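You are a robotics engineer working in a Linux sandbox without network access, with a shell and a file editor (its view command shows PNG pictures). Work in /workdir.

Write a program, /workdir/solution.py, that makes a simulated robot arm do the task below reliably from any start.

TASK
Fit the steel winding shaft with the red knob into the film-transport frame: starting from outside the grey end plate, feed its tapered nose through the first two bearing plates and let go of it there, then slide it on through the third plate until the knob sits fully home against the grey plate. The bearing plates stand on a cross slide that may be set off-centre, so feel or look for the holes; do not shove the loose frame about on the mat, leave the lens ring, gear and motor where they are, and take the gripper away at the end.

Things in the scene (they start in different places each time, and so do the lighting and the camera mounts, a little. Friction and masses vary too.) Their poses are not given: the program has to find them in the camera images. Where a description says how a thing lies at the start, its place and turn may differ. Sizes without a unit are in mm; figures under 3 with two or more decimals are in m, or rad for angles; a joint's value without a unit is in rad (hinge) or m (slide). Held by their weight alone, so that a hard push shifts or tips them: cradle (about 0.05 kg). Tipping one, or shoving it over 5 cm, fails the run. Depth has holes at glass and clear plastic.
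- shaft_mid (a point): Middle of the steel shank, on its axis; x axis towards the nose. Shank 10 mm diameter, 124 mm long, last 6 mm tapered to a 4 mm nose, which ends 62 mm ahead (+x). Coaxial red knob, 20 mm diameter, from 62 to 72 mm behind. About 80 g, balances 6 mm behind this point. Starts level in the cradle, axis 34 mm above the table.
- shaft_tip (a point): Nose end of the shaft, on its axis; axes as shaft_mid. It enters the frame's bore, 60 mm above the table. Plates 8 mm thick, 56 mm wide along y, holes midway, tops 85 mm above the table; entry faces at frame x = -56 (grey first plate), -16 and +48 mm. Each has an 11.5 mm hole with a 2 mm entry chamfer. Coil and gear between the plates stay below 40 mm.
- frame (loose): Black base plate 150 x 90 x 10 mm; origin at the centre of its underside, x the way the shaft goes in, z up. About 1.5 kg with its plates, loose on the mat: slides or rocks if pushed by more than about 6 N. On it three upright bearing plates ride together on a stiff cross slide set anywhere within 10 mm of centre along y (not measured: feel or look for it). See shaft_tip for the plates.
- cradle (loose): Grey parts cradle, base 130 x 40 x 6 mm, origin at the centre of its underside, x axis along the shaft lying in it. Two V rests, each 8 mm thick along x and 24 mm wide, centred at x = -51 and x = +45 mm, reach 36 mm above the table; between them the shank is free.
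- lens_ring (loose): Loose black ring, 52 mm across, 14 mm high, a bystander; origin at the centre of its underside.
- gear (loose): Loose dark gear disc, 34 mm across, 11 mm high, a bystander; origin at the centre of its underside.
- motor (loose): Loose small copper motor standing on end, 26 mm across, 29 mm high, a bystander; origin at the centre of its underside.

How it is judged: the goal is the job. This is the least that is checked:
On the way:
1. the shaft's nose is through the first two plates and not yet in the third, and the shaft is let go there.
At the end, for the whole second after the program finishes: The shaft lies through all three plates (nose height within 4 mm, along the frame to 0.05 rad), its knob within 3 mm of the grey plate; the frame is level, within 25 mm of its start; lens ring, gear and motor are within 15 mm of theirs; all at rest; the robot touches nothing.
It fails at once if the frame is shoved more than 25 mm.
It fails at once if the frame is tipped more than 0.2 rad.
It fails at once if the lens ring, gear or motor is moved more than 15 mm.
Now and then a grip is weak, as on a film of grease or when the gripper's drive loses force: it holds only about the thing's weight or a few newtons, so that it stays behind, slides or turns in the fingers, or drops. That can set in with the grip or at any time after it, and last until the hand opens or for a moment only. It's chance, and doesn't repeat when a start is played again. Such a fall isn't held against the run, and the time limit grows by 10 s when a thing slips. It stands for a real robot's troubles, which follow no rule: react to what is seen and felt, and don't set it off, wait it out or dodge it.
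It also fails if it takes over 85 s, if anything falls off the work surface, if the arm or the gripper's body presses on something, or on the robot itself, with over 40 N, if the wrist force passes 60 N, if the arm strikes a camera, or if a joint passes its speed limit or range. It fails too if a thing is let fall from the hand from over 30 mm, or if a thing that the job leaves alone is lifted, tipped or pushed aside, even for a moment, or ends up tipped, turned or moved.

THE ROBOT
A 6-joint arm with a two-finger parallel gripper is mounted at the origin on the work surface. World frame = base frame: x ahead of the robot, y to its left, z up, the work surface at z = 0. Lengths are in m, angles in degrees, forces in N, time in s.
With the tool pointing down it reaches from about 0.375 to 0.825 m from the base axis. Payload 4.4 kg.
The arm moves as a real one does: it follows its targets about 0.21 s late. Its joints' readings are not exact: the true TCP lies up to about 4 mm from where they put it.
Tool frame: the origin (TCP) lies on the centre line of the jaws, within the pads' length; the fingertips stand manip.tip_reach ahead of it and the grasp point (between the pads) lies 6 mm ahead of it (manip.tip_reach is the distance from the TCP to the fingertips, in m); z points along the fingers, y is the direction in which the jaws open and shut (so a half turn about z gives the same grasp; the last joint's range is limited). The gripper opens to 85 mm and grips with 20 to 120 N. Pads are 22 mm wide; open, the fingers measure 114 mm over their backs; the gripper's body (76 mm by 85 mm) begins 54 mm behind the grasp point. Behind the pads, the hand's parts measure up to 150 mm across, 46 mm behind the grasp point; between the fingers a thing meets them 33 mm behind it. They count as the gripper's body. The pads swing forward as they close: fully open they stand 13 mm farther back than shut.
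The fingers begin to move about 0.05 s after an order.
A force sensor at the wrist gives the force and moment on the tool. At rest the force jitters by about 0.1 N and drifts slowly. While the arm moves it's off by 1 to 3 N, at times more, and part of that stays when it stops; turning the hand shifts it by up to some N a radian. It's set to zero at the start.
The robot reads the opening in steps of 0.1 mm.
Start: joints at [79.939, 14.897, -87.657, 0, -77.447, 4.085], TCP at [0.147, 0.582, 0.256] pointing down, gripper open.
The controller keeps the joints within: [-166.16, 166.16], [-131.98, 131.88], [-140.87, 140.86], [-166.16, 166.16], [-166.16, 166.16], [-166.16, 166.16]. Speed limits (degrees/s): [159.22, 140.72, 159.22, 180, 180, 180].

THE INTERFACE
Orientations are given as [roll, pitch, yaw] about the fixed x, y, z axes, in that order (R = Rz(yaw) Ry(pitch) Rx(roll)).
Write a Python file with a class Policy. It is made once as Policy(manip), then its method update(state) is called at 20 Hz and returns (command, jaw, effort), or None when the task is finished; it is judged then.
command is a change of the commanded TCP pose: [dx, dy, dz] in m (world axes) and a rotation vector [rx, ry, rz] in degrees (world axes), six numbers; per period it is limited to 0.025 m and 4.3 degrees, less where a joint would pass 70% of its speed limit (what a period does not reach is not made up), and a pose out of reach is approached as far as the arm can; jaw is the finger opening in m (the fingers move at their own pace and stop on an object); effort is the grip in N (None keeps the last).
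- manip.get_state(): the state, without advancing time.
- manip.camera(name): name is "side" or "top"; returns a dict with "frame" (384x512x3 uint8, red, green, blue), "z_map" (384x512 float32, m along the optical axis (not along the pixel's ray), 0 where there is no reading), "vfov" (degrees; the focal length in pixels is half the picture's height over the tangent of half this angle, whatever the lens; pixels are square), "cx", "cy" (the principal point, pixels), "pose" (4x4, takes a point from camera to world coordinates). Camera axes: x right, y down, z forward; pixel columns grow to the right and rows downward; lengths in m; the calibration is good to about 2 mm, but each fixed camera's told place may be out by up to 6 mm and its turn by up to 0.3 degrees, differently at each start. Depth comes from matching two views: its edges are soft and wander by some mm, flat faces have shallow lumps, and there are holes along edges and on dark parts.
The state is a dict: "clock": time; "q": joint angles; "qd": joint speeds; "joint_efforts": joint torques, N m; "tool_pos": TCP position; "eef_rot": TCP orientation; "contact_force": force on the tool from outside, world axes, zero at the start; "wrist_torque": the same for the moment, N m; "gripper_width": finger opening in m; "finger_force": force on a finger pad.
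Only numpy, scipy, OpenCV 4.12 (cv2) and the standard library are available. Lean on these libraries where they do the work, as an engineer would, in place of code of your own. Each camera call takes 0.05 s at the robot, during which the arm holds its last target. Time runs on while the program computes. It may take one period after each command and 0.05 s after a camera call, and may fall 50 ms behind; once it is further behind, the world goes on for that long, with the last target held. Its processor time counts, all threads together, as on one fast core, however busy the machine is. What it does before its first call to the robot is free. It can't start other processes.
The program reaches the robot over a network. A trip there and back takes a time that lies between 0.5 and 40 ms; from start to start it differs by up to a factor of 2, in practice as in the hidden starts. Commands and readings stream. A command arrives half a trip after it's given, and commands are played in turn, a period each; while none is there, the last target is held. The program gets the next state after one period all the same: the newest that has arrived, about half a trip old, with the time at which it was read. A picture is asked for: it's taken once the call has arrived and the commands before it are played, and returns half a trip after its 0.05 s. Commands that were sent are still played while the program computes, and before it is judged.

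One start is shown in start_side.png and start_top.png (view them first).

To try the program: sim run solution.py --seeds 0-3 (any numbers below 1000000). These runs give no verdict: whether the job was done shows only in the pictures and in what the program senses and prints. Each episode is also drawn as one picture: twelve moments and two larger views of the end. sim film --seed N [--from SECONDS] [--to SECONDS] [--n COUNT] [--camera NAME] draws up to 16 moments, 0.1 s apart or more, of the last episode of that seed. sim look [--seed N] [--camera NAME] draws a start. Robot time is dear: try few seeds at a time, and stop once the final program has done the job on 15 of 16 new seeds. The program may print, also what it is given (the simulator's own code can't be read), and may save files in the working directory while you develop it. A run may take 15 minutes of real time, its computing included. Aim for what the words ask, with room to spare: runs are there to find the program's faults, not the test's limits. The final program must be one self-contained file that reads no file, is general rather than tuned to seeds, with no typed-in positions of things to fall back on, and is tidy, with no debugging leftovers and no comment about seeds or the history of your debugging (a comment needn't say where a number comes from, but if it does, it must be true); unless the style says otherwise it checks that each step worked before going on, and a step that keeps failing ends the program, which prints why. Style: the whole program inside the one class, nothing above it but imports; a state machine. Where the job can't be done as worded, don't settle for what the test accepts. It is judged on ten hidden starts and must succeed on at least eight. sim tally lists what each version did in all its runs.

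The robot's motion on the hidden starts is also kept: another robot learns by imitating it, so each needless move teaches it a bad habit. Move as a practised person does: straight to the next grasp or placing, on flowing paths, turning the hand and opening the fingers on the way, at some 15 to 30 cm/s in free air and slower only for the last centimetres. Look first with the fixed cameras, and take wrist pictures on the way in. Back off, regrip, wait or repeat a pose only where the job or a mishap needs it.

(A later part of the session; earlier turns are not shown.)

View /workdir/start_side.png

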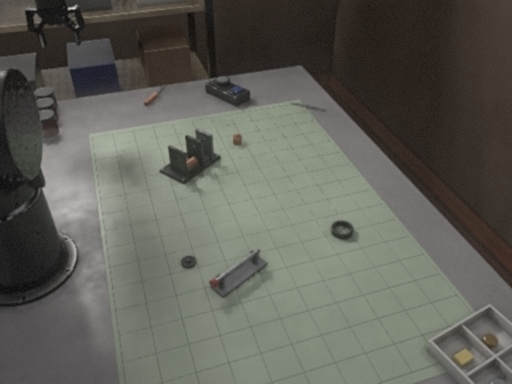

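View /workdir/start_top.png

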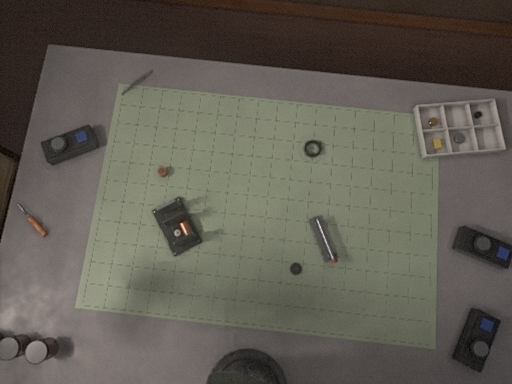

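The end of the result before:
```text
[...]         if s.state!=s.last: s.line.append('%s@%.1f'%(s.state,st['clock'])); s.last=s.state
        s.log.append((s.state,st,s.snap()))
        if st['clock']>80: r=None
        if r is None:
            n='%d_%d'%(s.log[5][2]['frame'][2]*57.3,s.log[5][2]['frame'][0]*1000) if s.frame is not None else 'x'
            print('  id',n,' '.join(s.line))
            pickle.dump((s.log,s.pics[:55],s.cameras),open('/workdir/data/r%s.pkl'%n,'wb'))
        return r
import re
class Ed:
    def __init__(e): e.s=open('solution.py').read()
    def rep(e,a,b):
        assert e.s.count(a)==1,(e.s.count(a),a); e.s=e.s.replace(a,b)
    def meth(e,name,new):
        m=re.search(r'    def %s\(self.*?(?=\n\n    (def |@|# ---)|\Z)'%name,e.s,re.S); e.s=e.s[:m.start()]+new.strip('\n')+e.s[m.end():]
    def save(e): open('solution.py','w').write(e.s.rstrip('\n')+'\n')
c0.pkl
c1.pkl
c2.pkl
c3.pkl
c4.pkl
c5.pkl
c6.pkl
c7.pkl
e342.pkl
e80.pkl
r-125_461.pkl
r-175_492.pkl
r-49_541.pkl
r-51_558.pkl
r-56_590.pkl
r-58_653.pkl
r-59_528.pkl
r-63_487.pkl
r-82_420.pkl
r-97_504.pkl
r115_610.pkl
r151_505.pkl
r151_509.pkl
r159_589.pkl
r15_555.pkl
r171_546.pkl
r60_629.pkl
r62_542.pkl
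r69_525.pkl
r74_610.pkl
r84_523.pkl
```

```bash
cd /workdir && sed -n 288,600p solution.py
```

```bash
cd /workdir && sed -n 600,870p solution.py
```

```text
            self.short_by = left
            limit = np.interp((home - self.pose[:3]) @ axes[:, 0], *zip(*self.PUSH_SPEEDS))
            speed = 0.0 if pressed else min(limit, speed + 0.003)
            move = np.r_[speed, self.give(force[1:], 0.7, 0.001, 0.004)] * self.PERIOD
            move[2] += 0.1 * move[0]        # rising a little: pads that drag the knob down would wedge the shaft
            yield self.step(self.pose + np.r_[axes @ move, 0, 0])
        return "withdraw"

    def withdraw(self):
        """Takes the hand away and checks that the knob is home."""
        backward = np.r_[-self.axis(self.frame[2]), 0, 0]
        yield self.step(self.pose + 0.003 * backward)
        back = self.pose + 0.025 * backward
        yield from self.glide(self.plan([back, self.raised(back, 0.20)], straight=0.006))
        yield from self.settle(0.02)
        view = self.picture("side", 2)
        self.track_frame([view])
        home = self.NOSE - self.KNOB_HALF
        seen = self.depth_seen(view, home)
        if self.short_by > 0.006 or (seen is not None and seen < home - 0.005):
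            return self.mishap("the knob is not home", "stand_clear")
        print(f"Done: the knob landed {1000 * abs(self.short_by):.1f} mm from where it was expected,",
              f"and the frame has moved {1000 * np.linalg.norm(self.frame[:2] - self.frame_start):.1f} mm")
        return "done"

    def back_out(self):
        """Draws the nose back out of the frame for another try."""
        depth = self.depth(self.pose)
        goal = self.pose - np.r_[(depth + self.STANDOFF) * self.axis(self.frame[2]), 0, 0]
        if (yield from self.glide(self.plan([goal], speed=0.07), holding=True)) == "lost":
            return self.mishap("the shaft has left the fingers", "stand_clear")
        return "inspect" if self.slipped or self.misses in (1, len(self.PROBES)) else "aim"

    def inspect(self):
        """Shows the shaft side-on to the camera over bare mat, and measures how it sits in the fingers."""
        goal = self.clear_spot()
        stop = yield from self.glide(self.route(goal, goal), holding=True)
        yield from self.settle()
        if stop == "lost" or not self.has_shaft():
            return self.mishap("the shaft has left the fingers", "stand_clear")
        view = self.picture("side", 2)
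        self.align_cameras(view)
        if self.misses:
            self.track_frame([view, self.picture("top", 2)])
        if not self.measure_held(view):
            self.held, self.tilt = 0.02 * self.UP, 1.4      # a shaft that hangs from its knob hides it
            return self.mishap("the shaft cannot be made out in the fingers", "lay_down")
        if not (self.grip_is_firm() and self.can_feed()) or self.misses >= len(self.PROBES):
            return self.mishap("the shaft needs a fresh grip", "lay_down")
        return "carry"

    def lay_down(self):
        """Lays a badly held shaft on the mat below, its low end trailing, to grip it afresh."""
        knob = self.knob_at(self.pose) - self.pose[:3]
        low = min(knob, knob + self.NOSE * self.held_axis(self.pose), key=lambda end: end[2])
        along = self.axis(self.pose[3])
        trail = -along if low @ along > 0 else along
        slack = np.linalg.norm(low) - np.hypot(*low[:2])
        level = self.tip + 0.003
        goal = self.pose.copy()
        goal[2] = min(goal[2], max(0.02 - low[2], level + 0.01))
        yield from self.glide(self.plan([goal], speed=0.15), holding=True)
        yield from self.settle(0.003)
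        rest = yield from self.rest_wrench()
        travel = 0.0
        for _ in range(160):
            load = self.felt(rest)[2]
            if not self.has_shaft() or self.pose[2] <= level or (load > 7.0 and self.pose[2] < level + 0.015):
                break
            if load > 2.5:
                self.jaw = 0.0095       # a light pinch, in which the shaft can turn
            sink = 0.025 * np.clip((12.0 - load) / 6.0, -0.5, 1.0)
            drag = 0.03 if self.pose[2] + low[2] < 0.01 and travel < slack else 0.0
            travel += drag * self.PERIOD
            yield self.step(self.pose + np.r_[(drag * trail - sink * self.UP) * self.PERIOD, 0, 0])
        yield from self.settle(0.002)
        for width in np.r_[np.arange(0.010, 0.016, 0.001), 0.02, 0.028]:
            self.jaw = width
            yield np.zeros(6)
        return "stand_clear"

    def stand_clear(self):
        """Lifts the empty hand and swings the arm aside, so that both cameras see where the shaft lies."""
        self.held = None
        self.jaw = 0.036
        yield from self.wait_for(lambda: self.now["gripper_width"] > 0.026)
        here = self.measured_pose()
        bearing = np.arctan2(here[1], here[0])
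        swing = min(bearing + 0.6, 1.35) - bearing
        goal = np.r_[0.5 * self.axis(bearing + swing) + 0.22 * self.UP, here[3] + swing, 0.0]
        yield from self.glide(self.plan([self.raised(self.pose, 0.16), goal]), guarded=False)
        yield from self.settle(0.01)
        return "survey"

    # ------------------------------------------------------------------ geometry

    @staticmethod
    def turn(yaw, pitch=0.0):
        return Rotation.from_euler("ZY", [yaw, pitch]).as_matrix()

    @staticmethod
    def axis(yaw, pitch=0.0):
        """Unit vectors for headings and nose-down pitches."""
        yaw, pitch = np.broadcast_arrays(yaw, pitch)
        return np.stack([np.cos(yaw) * np.cos(pitch), np.sin(yaw) * np.cos(pitch), -np.sin(pitch)], -1)

    @staticmethod
    def raised(pose, height):
        return np.r_[pose[:2], max(pose[2], height), pose[3:]]

    def attitude(self, pose):
        return self.turn(pose[3], pose[4])

    def knob_at(self, pose):
        return pose[:3] + self.attitude(pose) @ self.held

    def held_axis(self, pose, tilt=None):
        tilt = self.tilt if tilt is None else tilt
        return self.axis(pose[3] + (self.sense < 0) * np.pi, tilt + self.sense * pose[4])

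    def bore_point(self, depth):
        """The point on the bore's axis that lies `depth` past the grey plate's face."""
        return np.r_[self.frame[:2], self.BORE_HEIGHT] + (self.PLATES[0] + depth) * self.axis(self.frame[2])

    def depth(self, pose):
        """How far the held shaft's nose is past the grey plate's face."""
        return (self.knob_at(pose) - self.bore_point(0)) @ self.axis(self.frame[2]) + self.NOSE

    def feed_pose(self, depth):
        """The hand pose that holds the shaft on the bore's axis with its nose at `depth`."""
        knob = self.bore_point(depth - self.NOSE)
        yaw = self.nearest_yaw(knob, self.frame[2] + (self.sense < 0) * np.pi, 2 * np.pi, self.pose[3])
        lean = -self.sense * self.tilt
        return np.r_[knob - self.turn(yaw, lean) @ self.held, yaw, lean]

    def last_joint(self, place, yaw):
        return np.arctan2(place[1], place[0]) + 0.09 - yaw      # the arm's plane lies a little left of the hand

    def nearest_yaw(self, place, yaw, period, near):
        """Of the yaws that repeat with `period`, the one nearest to `near` within the last joint's range."""
        options = yaw + period * np.arange(-4, 5)
        excess = np.maximum(np.abs(self.last_joint(place, options)) - self.LAST_JOINT, 0)
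        return options[np.argmin(np.abs(options - near) + 1000 * excess)]

    def choose_yaw(self, place, heading):
        """The way round to take the shaft that suits the frame as well, with the least turning."""
        entry = self.bore_point(-self.NOSE)
        best = None
        for sense in (1, -1):
            flip = (sense < 0) * np.pi
            first = self.nearest_yaw(place, heading + flip, 2 * np.pi, self.pose[3])
            second = self.nearest_yaw(entry, self.frame[2] + flip, 2 * np.pi, first)
            widest = max(abs(self.last_joint(place, first)), abs(self.last_joint(entry, second)))
            cost = abs(first - self.pose[3]) + abs(second - first) + 1000 * max(widest - self.LAST_JOINT, 0)
            if best is None or cost < best[0]:
                best = (cost, first, sense)
        return best[1:]

    def wrist_radius(self, place, lean):
        return np.hypot(*(place + self.WRIST_LEVER * np.sin(lean) * self.axis(self.frame[2]))[:2])

    def lean_for_reach(self):
        """The least lean towards the nose that lets the arm reach the aiming pose of a frame near its base."""
        place = self.bore_point(self.GRIP_AT - self.NOSE - self.STANDOFF)
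        leans = np.arange(0, 0.25, 0.005)
        return next((lean for lean in leans if self.wrist_radius(place, lean) >= self.INNER_REACH), leans[-1])

    def can_feed(self):
        """Whether the shaft, held as it is, can be levelled and fed in with the fingers clear of the plate."""
        lean = -self.tilt
        free = self.NOSE - np.linalg.norm(self.held) - self.PAD_HALF - 0.02 * abs(np.sin(lean))
        reach = self.wrist_radius(self.feed_pose(-self.STANDOFF)[:3], lean)
        return abs(lean) < 0.27 and free > self.LEAST_DEPTH + 0.004 and reach > self.INNER_REACH - 0.012

    def nose_in_bore(self):
        """How deep the free shaft's nose sticks in the bore; 0 if it lies elsewhere."""
        knob, heading, pitch = self.shaft
        nose = (knob + self.NOSE * self.axis(heading, pitch) - self.bore_point(0)) @ self.turn(self.frame[2])
        in_line = np.abs(nose[1:]).max() < 0.015 and np.cos(heading - self.frame[2]) > 0.95
        return nose[0] if in_line and 0 < nose[0] < 0.14 else 0.0

    def clear_spot(self):
        """A nearby pose, side-on to the side camera, with bare mat under the shaft and behind it."""
        radius, bearing = np.meshgrid(np.arange(0.47, 0.69, 0.03), np.arange(-0.7, 0.6, 0.05))
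        spots = (radius[..., None] * self.axis(bearing)).reshape(-1, 3) + 0.15 * self.UP
        sights = spots - self.cameras["side"][:3, 3]
        behind = spots - sights * spots[:, 2:] / sights[:, 2:]
        room = [np.linalg.norm(places[:, None, :2] - self.clutter, axis=2).min(1) for places in (spots, behind)]
        merit = np.minimum(room[0], 0.12) + 0.5 * np.minimum(room[1], 0.09)
        best = np.argmax(merit - 0.1 * np.linalg.norm(spots - self.pose[:3], axis=1))
        across = np.arctan2(sights[best, 1], sights[best, 0]) + np.pi / 2
        return np.r_[spots[best], self.nearest_yaw(spots[best], across, np.pi, self.pose[3]), 0.0]

    # ------------------------------------------------------------------ motion and touch

    def measured_tool(self):
        """The TCP's position and the hand's axes, with z pointing back up the fingers."""
        tool = Rotation.from_euler("xyz", self.now["eef_rot"], degrees=True).as_matrix()
        return self.now["tool_pos"], tool * [1, -1, -1]

    def measured_pose(self):
        tcp, axes = self.measured_tool()
        yaw = np.arctan2(axes[1, 0], axes[0, 0])
        if self.pose is not None:
            yaw += 2 * np.pi * np.round((self.pose[3] - yaw) / (2 * np.pi))
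        return np.r_[tcp - self.TCP_BEHIND * axes[:, 2], yaw, -np.arcsin(axes[2, 0])]

    def step(self, pose):
        """The command that takes the hand's target to `pose`."""
        axes = self.attitude(pose)
        tcp = pose[:3] + self.TCP_BEHIND * axes[:, 2]
        command = np.r_[tcp - self.sent[0], Rotation.from_matrix(axes @ self.sent[1].T).as_rotvec(degrees=True)]
        self.pose, self.sent = np.array(pose), (tcp, axes)
        return command

    def span(self, change):
        return np.maximum(np.linalg.norm(change[..., :3], axis=-1),
                          self.TURN_ARM * np.linalg.norm(change[..., 3:], axis=-1))

    def route(self, goal, over):
        """Up, across and down to `goal` by way of `over`, clear of the frame and the robot's base."""
        line = np.linspace(self.pose[:3], over[:3], 30)
        height = over[2]
        if np.hypot(*(line[:, :2] - self.frame[:2]).T).min() < 0.11:
            height = max(height, 0.18 if self.held is not None else 0.14)
        corners = [self.raised(self.pose, height), self.raised(over, height), goal]
        radii = np.hypot(line[:, 0], line[:, 1])
        if radii.min() < min(0.39, radii[0] - 0.01, radii[-1] - 0.01):
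            middle = (corners[0] + corners[1]) / 2
            middle[:2] *= 0.47 / np.hypot(*middle[:2])
            corners.insert(1, middle)
        return self.plan(corners)

    def plan(self, corners, speed=SPEED, straight=0.04):
        """One pose per period along the corners, rounded off except for `straight` at both ends."""
        knots = [self.pose]
        for corner in corners:
            if self.span(corner - knots[-1]) > 0.002:
                knots.append(corner)
        knots = knots[:-1] + [corners[-1]] if len(knots) > 1 else [self.pose, corners[-1]]
        outline = [knots[0]]
        blend = np.linspace(0, 1, 40)[:, None]
        for i in range(1, len(knots) - 1):
            cuts = []
            for j in (i - 1, i + 1):
                length = self.span(knots[j] - knots[i])
                cut = max(length - straight, 0.2 * length) if j in (0, len(knots) - 1) else length / 2
                cuts.append(knots[i] + (knots[j] - knots[i]) * min(cut, 0.25) / length)
            outline.extend((1 - blend) ** 2 * cuts[0] + 2 * blend * (1 - blend) * knots[i] + blend ** 2 * cuts[1])
        outline = np.array(outline + [knots[-1]])
        along = np.r_[0, np.cumsum(self.span(np.diff(outline, axis=0)) + 1e-9)]

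        def at(distance):
            return np.stack([np.interp(distance, along, column) for column in outline.T], 1)

        marks, gap = np.linspace(0, along[-1], 20 + int(along[-1] / 0.005), retstep=True)
        bend = np.linalg.norm(np.gradient(np.gradient(at(marks)[:, :3], gap, axis=0), gap, axis=0), axis=1)
        limit = np.minimum(speed, np.sqrt(self.ACCELERATION / (bend + 1e-6)))
        limit = np.minimum(limit, 0.04 + 4.0 * (marks[-1] - marks))
        limit[[0, -1]] = 0.0
        pace = np.sqrt((limit ** 2 + 2 * self.ACCELERATION * np.abs(marks[:, None] - marks)).min(1))
        times = np.r_[0, np.cumsum(2 * gap / (pace[1:] + pace[:-1]))]
        ticks = np.linspace(0, times[-1], int(times[-1] / self.PERIOD) + 2)[1:]
        return at(np.interp(ticks, times, marks))

    def glide(self, path, holding=False, guarded=True):
        """Plays a path. Returns "contact", "slip" or "lost" if it had to stop, else None."""
        force, start = self.now["contact_force"].copy(), self.now["tool_pos"]
        for pose in path:
            lifting_off = holding and np.linalg.norm(self.now["tool_pos"] - start) < 0.005
            if holding:
                steady = not self.slipped
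                self.watch_grip()
                if not self.has_shaft():
                    return "lost"
                if self.state == "carry" and steady and self.slipped:
                    return "slip"
            if guarded and not lifting_off and np.linalg.norm(self.now["contact_force"] - force) > 12.0:
                target = self.measured_pose()
                for pose in np.linspace(self.pose, target, 2 + int(self.span(target - self.pose) / 0.014))[1:]:
                    yield self.step(pose)
                return "contact"
            force += (0.05 + 0.95 * lifting_off) * (self.now["contact_force"] - force)
            yield self.step(pose)
        return None

    def wait_for(self, condition, periods=20):
        for _ in range(periods):
            if condition():
                return True
            yield np.zeros(6)
        return condition()

    def settle(self, tolerance=None):
        """Waits for the lagging arm to come within `tolerance` of its target, or by default to rest."""
        def error():
            tcp, axes = self.measured_tool()
            angle = Rotation.from_matrix(axes @ self.sent[1].T).magnitude()
            return max(np.linalg.norm(tcp - self.sent[0]), self.TURN_ARM * angle)

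        def arrived():
            return error() < tolerance if tolerance else error() < 0.003 and np.abs(self.now["qd"]).max() < 1.0

        for _ in range(2):
            if (yield from self.wait_for(arrived, 14)) or error() < 0.004:
                return
            self.sent = self.measured_tool()    # the controller has cut the move short: ask for the rest
            yield self.step(self.pose)

    def close_on_shank(self):
        """Shuts the fingers gently. The lift begins as they meet, so the shaft is not pressed onto its support."""
        yield self.step(self.raised(self.pose, self.measured_pose()[2]))
        while self.jaw > 0.008:
```

```text
        while self.jaw > 0.008:
            self.jaw -= 0.003
            yield self.step(self.raised(self.pose, self.pose[2] + 0.001 * (self.jaw < 0.014)))
        self.jaw = 0.0
        yield from self.wait_for(lambda: self.now["finger_force"] > 0.8 * self.GRIP_FORCE, 10)

    def has_shaft(self):
        return 0.005 < self.now["gripper_width"] < 0.013

    def grip_is_firm(self):
        return self.now["finger_force"] > 0.5 * self.GRIP_FORCE

    def watch_grip(self):
        self.slipped = self.slipped or not self.grip_is_firm()

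    def wrench(self):
        return np.r_[self.now["contact_force"], self.now["wrist_torque"]]

    def rest_wrench(self):
        readings = [self.wrench()]
        for _ in range(2):
            yield np.zeros(6)
            readings.append(self.wrench())
        return np.mean(readings, 0)

    def felt(self, rest):
        """Force on the hand since `rest`. Across the hand's heading the moment gives it with less noise."""
        change = self.wrench() - rest
        axes = self.turn(self.pose[3])
        force, moment = change[:3] @ axes, change[3:] @ axes
        force[1] = moment[0] / self.SENSOR_LEVER
        if self.held is None:
            force[0] = -moment[1] / self.SENSOR_LEVER
        return axes @ force

    @staticmethod
    def give(load, dead_band, gain, most):
        """The speed with which to give way to a load."""
        size = max(np.linalg.norm(load), dead_band)
        return np.clip(gain * load * (1 - dead_band / size), -most, most)

    def swivel(self, pose, rest):
        """Turns a pose about the middle of the first two holes, giving way to the couple that binds the shaft."""
        pivot = self.bore_point(0.025)
        attitude = self.attitude(pose)
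        sensor = pose[:3] + self.SENSOR_LEVER * attitude[:, 2]
        couple = (self.wrench() - rest)[3:] + np.cross(sensor - pivot, self.felt(rest))
        yaw = self.give(couple[2], 0.03, 0.2, 0.03) * self.PERIOD
        lean = self.give(couple @ attitude[:, 1], 0.07, 0.2, 0.03) * self.PERIOD
        turned = pose + np.r_[0, 0, 0, yaw, lean]
        turned[:3] = pivot + self.attitude(turned) @ attitude.T @ (pose[:3] - pivot)
        return turned

    # ------------------------------------------------------------------ cameras

    def picture(self, name, count=1):
        """The mean of `count` shots, with the camera's model and the hand's pose at the time."""
        clock, before = self.now["clock"], self.measured_pose()
        shots = [self.manip.camera(name) for _ in range(count)]
        self.now = self.manip.get_state()
        after = self.measured_pose()
        hand = after + (before - after) * self.PICTURE_AGE / max(self.now["clock"] - clock, self.PICTURE_AGE)
        depths = np.stack([shot["z_map"] for shot in shots])
        rgb = np.mean([shot["frame"] for shot in shots], 0, dtype=np.float32)
        view = {"name": name, "hand": hand, "axes": self.measured_tool()[1],
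                "rgb": rgb, "grey": cv2.cvtColor(rgb, cv2.COLOR_RGB2GRAY),
                "depth": depths.sum(0) / np.maximum((depths > 0).sum(0), 1),
                "focal": 0.5 * rgb.shape[0] / np.tan(np.radians(shots[0]["vfov"] / 2)),
                "centre": np.array([shots[0]["cx"], shots[0]["cy"]])}
        if name not in self.cameras:
            self.cameras[name] = np.array(shots[0]["pose"])
            self.level_camera(view)
        return view

    def both_views(self):
        return [self.picture(name, 2) for name in ("top", "side")]

    def level_camera(self, view):
        """Corrects the camera's height and tilt so that it sees the table at z = 0."""
        pose = self.cameras[view["name"]]
        points = self.cloud(view)[::4, ::4].reshape(-1, 3)
        points = points[(np.abs(points[:, 2]) < 0.02) & (points[:, 0] > 0.25) & (np.hypot(*points[:, :2].T) < 0.85)]
        terms = np.c_[points[:, :2] - pose[:2, 3], np.ones(len(points))]
        flat = np.ones(len(points), bool)
        for _ in range(3):
            plane = np.linalg.lstsq(terms[flat], points[flat, 2], rcond=None)[0]
            flat = np.abs(terms @ plane - points[:, 2]) < 0.005
        pose[:3, :3] = Rotation.from_rotvec([-plane[1], plane[0], 0]).as_matrix() @ pose[:3, :3]
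        pose[2, 3] -= plane[2]

    def align_cameras(self, view):
        """Shifts the cameras, and all they have measured, so that the wrist is seen where the arm reports it."""
        pose, axes = view["hand"], view["axes"]
        points = (self.cloud(view).reshape(-1, 3) - pose[:3]) @ axes
        facing = ((self.eye(view) - pose[:3]) @ axes)[:2]
        near = points[(np.hypot(points[:, 0], points[:, 1]) < 0.05) & (points[:, :2] @ facing > 0)]
        radii = np.zeros(len(near))
        for low, high, radius in self.WRIST_TUBES:
            radii[(near[:, 2] > low) & (near[:, 2] < high)] = radius
        near, radii = near[radii > 0, :2], radii[radii > 0]
        if len(near) < 150:
            return np.zeros(2)
        fit = optimize.least_squares(lambda centre: 1000 * (np.hypot(*(near - centre).T) - radii), np.zeros(2),
                                     loss="cauchy", f_scale=3.0, x_scale=0.001)
        shift = -axes[:2, :2] @ fit.x
        if np.median(np.abs(fit.fun)) > 3.5 or np.linalg.norm(shift) > 0.015:
            return np.zeros(2)
        for camera in self.cameras.values():
            camera[:2, 3] += shift
        self.frame[:2] += shift
        self.frame_start += shift
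        self.shaft[0][:2] += shift
        return shift

    def eye(self, view):
        return self.cameras[view["name"]][:3, 3]

    def rays(self, view, pixels):
        """World directions of pixels, scaled to unit depth."""
        flat = (pixels - view["centre"]) / view["focal"]
        rotation = self.cameras[view["name"]][:3, :3]
        return flat @ rotation[:, :2].T + rotation[:, 2]

    def cloud(self, view):
        pixels = np.dstack(np.indices(view["depth"].shape)[::-1])
        depth = np.where(view["depth"] > 0, view["depth"], np.nan)
        return self.eye(view) + self.rays(view, pixels) * depth[..., None]

    def in_camera(self, view, points):
        return (points - self.eye(view)) @ self.cameras[view["name"]][:3, :3]

    def project(self, view, points):
        local = self.in_camera(view, points)
        return local[..., :2] / local[..., 2:] * view["focal"] + view["centre"]

    @staticmethod
    def sample(image, pixels):
        grid = pixels.reshape(len(pixels), -1, 2).astype(np.float32)
        values = cv2.remap(image, grid, None, cv2.INTER_LINEAR, borderMode=cv2.BORDER_REPLICATE)
        return values.reshape(pixels.shape[:-1])

    # ------------------------------------------------------------------ seeing the frame

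    def find_frame(self, views):
        """Locates the frame and shifts both cameras so that they agree on its place."""
        cloud = self.cloud(views[0])
        rough = self.find_plate_tops(cloud)
        if rough is None:
            return False
        from_top = self.fit_frame(views[:1], [np.r_[rough, 0.0]], (2, 2, 1.5, 1.5, 1, 1))
        from_side = self.place_frame(views[1], from_top[0])
        frames = self.fit_frame(views, [from_top[0], from_side], (0.7, 0.5, 0.5, 0.5, 0.5))
        self.frame = frames.mean(0)
        self.frame_start = self.frame[:2].copy()
        for view, frame in zip(views, frames):
            self.eye(view)[:2] += self.frame[:2] - frame[:2]
        standing = cv2.blur(np.nan_to_num(cloud[..., 2]), (5, 5)) > 0.007
        points = cloud[::2, ::2][standing[::2, ::2]]
        self.clutter = points[(np.hypot(*points[:, :2].T) < 0.95) & (points[:, 2] < 0.1), :2]
        return True

    def track_frame(self, views):
        """Follows small moves of the frame, in those views in which the arm does not hide it."""
        grid = np.stack(np.meshgrid(np.linspace(-0.07, 0.07, 9), (-0.04, 0, 0.04), (0.01, 0.08)), -1).reshape(-1, 3)
        points = grid @ self.turn(self.frame[2]).T + np.r_[self.frame[:2], 0]
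        clear = []
        for view in views:
            depth = self.sample(view["depth"].astype(np.float32), np.rint(self.project(view, points))[None])[0]
            if np.mean(depth < self.in_camera(view, points)[:, 2] - 0.14) < 0.12:
                clear.append(view)
        if clear:
            frames = [self.place_frame(view, self.frame) for view in clear]
            self.frame = self.fit_frame(clear, frames, (0.7, 0.5, 0.5), free=3).mean(0)

    def place_frame(self, view, frame):
        """Finds the frame's x and y in one view. A scan along the line of sight tells its parallel edges apart."""
        frame = self.fit_frame([view], [frame], (3, 2, 1.5), free=2)[0]
        sight = frame[:2] - self.eye(view)[:2]
        options = frame + np.arange(-6, 7)[:, None] * np.r_[0.0025 * sight / np.linalg.norm(sight), 0, 0]
        best = max(options, key=lambda option: self.compare_frame(view, option, 0.6))
        return self.fit_frame([view], [best], (0.7, 0.7), free=2)[0]

    def find_plate_tops(self, cloud):
        """Rough x, y and yaw of the three unevenly spaced plates, from the top camera's depth."""
        tall = (cloud[..., 2] > 0.06) & (cloud[..., 2] < 0.10) & (np.hypot(cloud[..., 0], cloud[..., 1]) > 0.22)
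        count, labels = cv2.connectedComponents(cv2.dilate(tall.astype(np.uint8), np.ones((23, 23), np.uint8)))
        best_cost, best = 2e-5, None
        for label in range(1, count):
            points = cloud[tall & (labels == label)][:, :2]
            if not 60 < len(points) < 1500:
                continue

            def misfit(guess):
                local = (points - guess[:2]) @ self.turn(guess[2])[:2, :2]
                off_plate = np.abs(local[:, :1] - self.PLATES - 0.004).min(1)
                return np.r_[off_plate, np.maximum(np.abs(local[:, 1]) - 0.022, 0)]

            centre, size, angle = cv2.minAreaRect(points.astype(np.float32))
            angle = np.radians(angle + 90 * (size[1] > size[0]))
            for yaw in (angle, angle - np.pi):
                fit = optimize.least_squares(misfit, [*centre, yaw], loss="soft_l1", f_scale=0.004,
                                             x_scale=[1, 1, 20], max_nfev=15)
                cost = fit.cost / len(points) + 0.02 * ((max(size) - 0.114) ** 2 + (min(size) - 0.058) ** 2)
                if cost < best_cost:
                    best_cost, best = cost, fit.x
        return best

    def frame_faces(self, view, frame):
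        """Numbers and image outlines of the frame's faces that look at the camera, far ones first."""
        axes, origin = self.turn(frame[2]), np.r_[frame[:2], 0]
        eye = (self.eye(view) - origin) @ axes
        boxes = [(0, np.array([[-0.075, -0.045 - frame[3], 0], [0.075, 0.045 - frame[3], 0.01]]))]
        for k in np.argsort(-np.abs(np.array(self.PLATES) + 0.004 - eye[0])):
            boxes.append((k + 1, np.array([[self.PLATES[k], -0.028, 0.01], [self.PLATES[k] + 0.008, 0.028, 0.085]])))
        numbers, faces = [], []
        for k, box in boxes:
            for normal in range(3):
                if not box[0, normal] <= eye[normal] <= box[1, normal]:
                    face = np.empty((4, 3))
                    face[:, normal] = box[int(eye[normal] > box[1, normal]), normal]
                    face[:, normal - 1] = box[[0, 1, 1, 0], normal - 1]
                    face[:, normal - 2] = box[[0, 0, 1, 1], normal - 2]
                    numbers.append(1 + 3 * k + normal)
                    faces.append(face)
        return numbers, self.project(view, np.array(faces) @ axes.T + origin)

    def fit_frame(self, views, frames, blurs, free=4):
        """Fits a drawing of the frame to the pictures, coarse to fine: a place per view, one yaw and slide.

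        Only the first `free` of x, y, yaw and slide are changed.
        """
        units = np.array([0.001, 0.001, 0.015, 0.001])
        frames = np.array(frames)
        size = 2 * len(views) + 2
        columns = [[2 * k, 2 * k + 1, size - 2, size - 1] for k in range(len(views))]
        for blur in blurs:
            normal, pull = np.diag([1.0] * (size - 4 + free) + [1e12] * (4 - free)), np.zeros(size)
            for view, frame, own in zip(views, frames, columns):
                matrix, vector = self.compare_frame(view, frame, blur, units)
                normal[np.ix_(own, own)] += matrix
                pull[own] += vector
            change = np.clip(1.3 * np.linalg.solve(normal, pull), -3, 3)
            frames += units * change[columns]
        return frames

    def compare_frame(self, view, frame, blur, units=None):
        """How much of the picture a drawing of the frame explains or, given `units`, the normal equations to move it.

        Each face takes the shade that fits best, and a band-pass removes shadow and glare.
        """
        fine, shades = 5, 13
        outline = self.frame_faces(view, frame)[1].reshape(-1, 2)
        low, high = np.maximum(outline.min(0).astype(int) - 9, 0), outline.max(0).astype(int) + 10
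        image = view["grey"][low[1]:high[1], low[0]:high[0]]
        view.setdefault("brightness", np.median(image))
        image = 100 * (image / view["brightness"]) ** 2

        def band(layers):
            sharp = cv2.GaussianBlur(layers, (0, 0), blur)
            return (sharp - cv2.GaussianBlur(sharp, (0, 0), 1.0 + 2 * blur)).reshape(image.size, -1)

        def paint(placed, shade):
            canvas = np.full(np.multiply(image.shape, fine), shade[0], np.uint8)
            for number, face in zip(*self.frame_faces(view, placed)):
                corners = np.rint(((face - low + 0.5) * fine - 0.5) * 16).astype(np.int32)
                cv2.fillConvexPoly(canvas, corners, int(shade[number]), shift=4)
            return canvas

        def shrink(canvas):
            small = cv2.resize(canvas.astype(np.float32), image.shape[::-1], interpolation=cv2.INTER_AREA)
            return cv2.GaussianBlur(small, (0, 0), 0.5)
```

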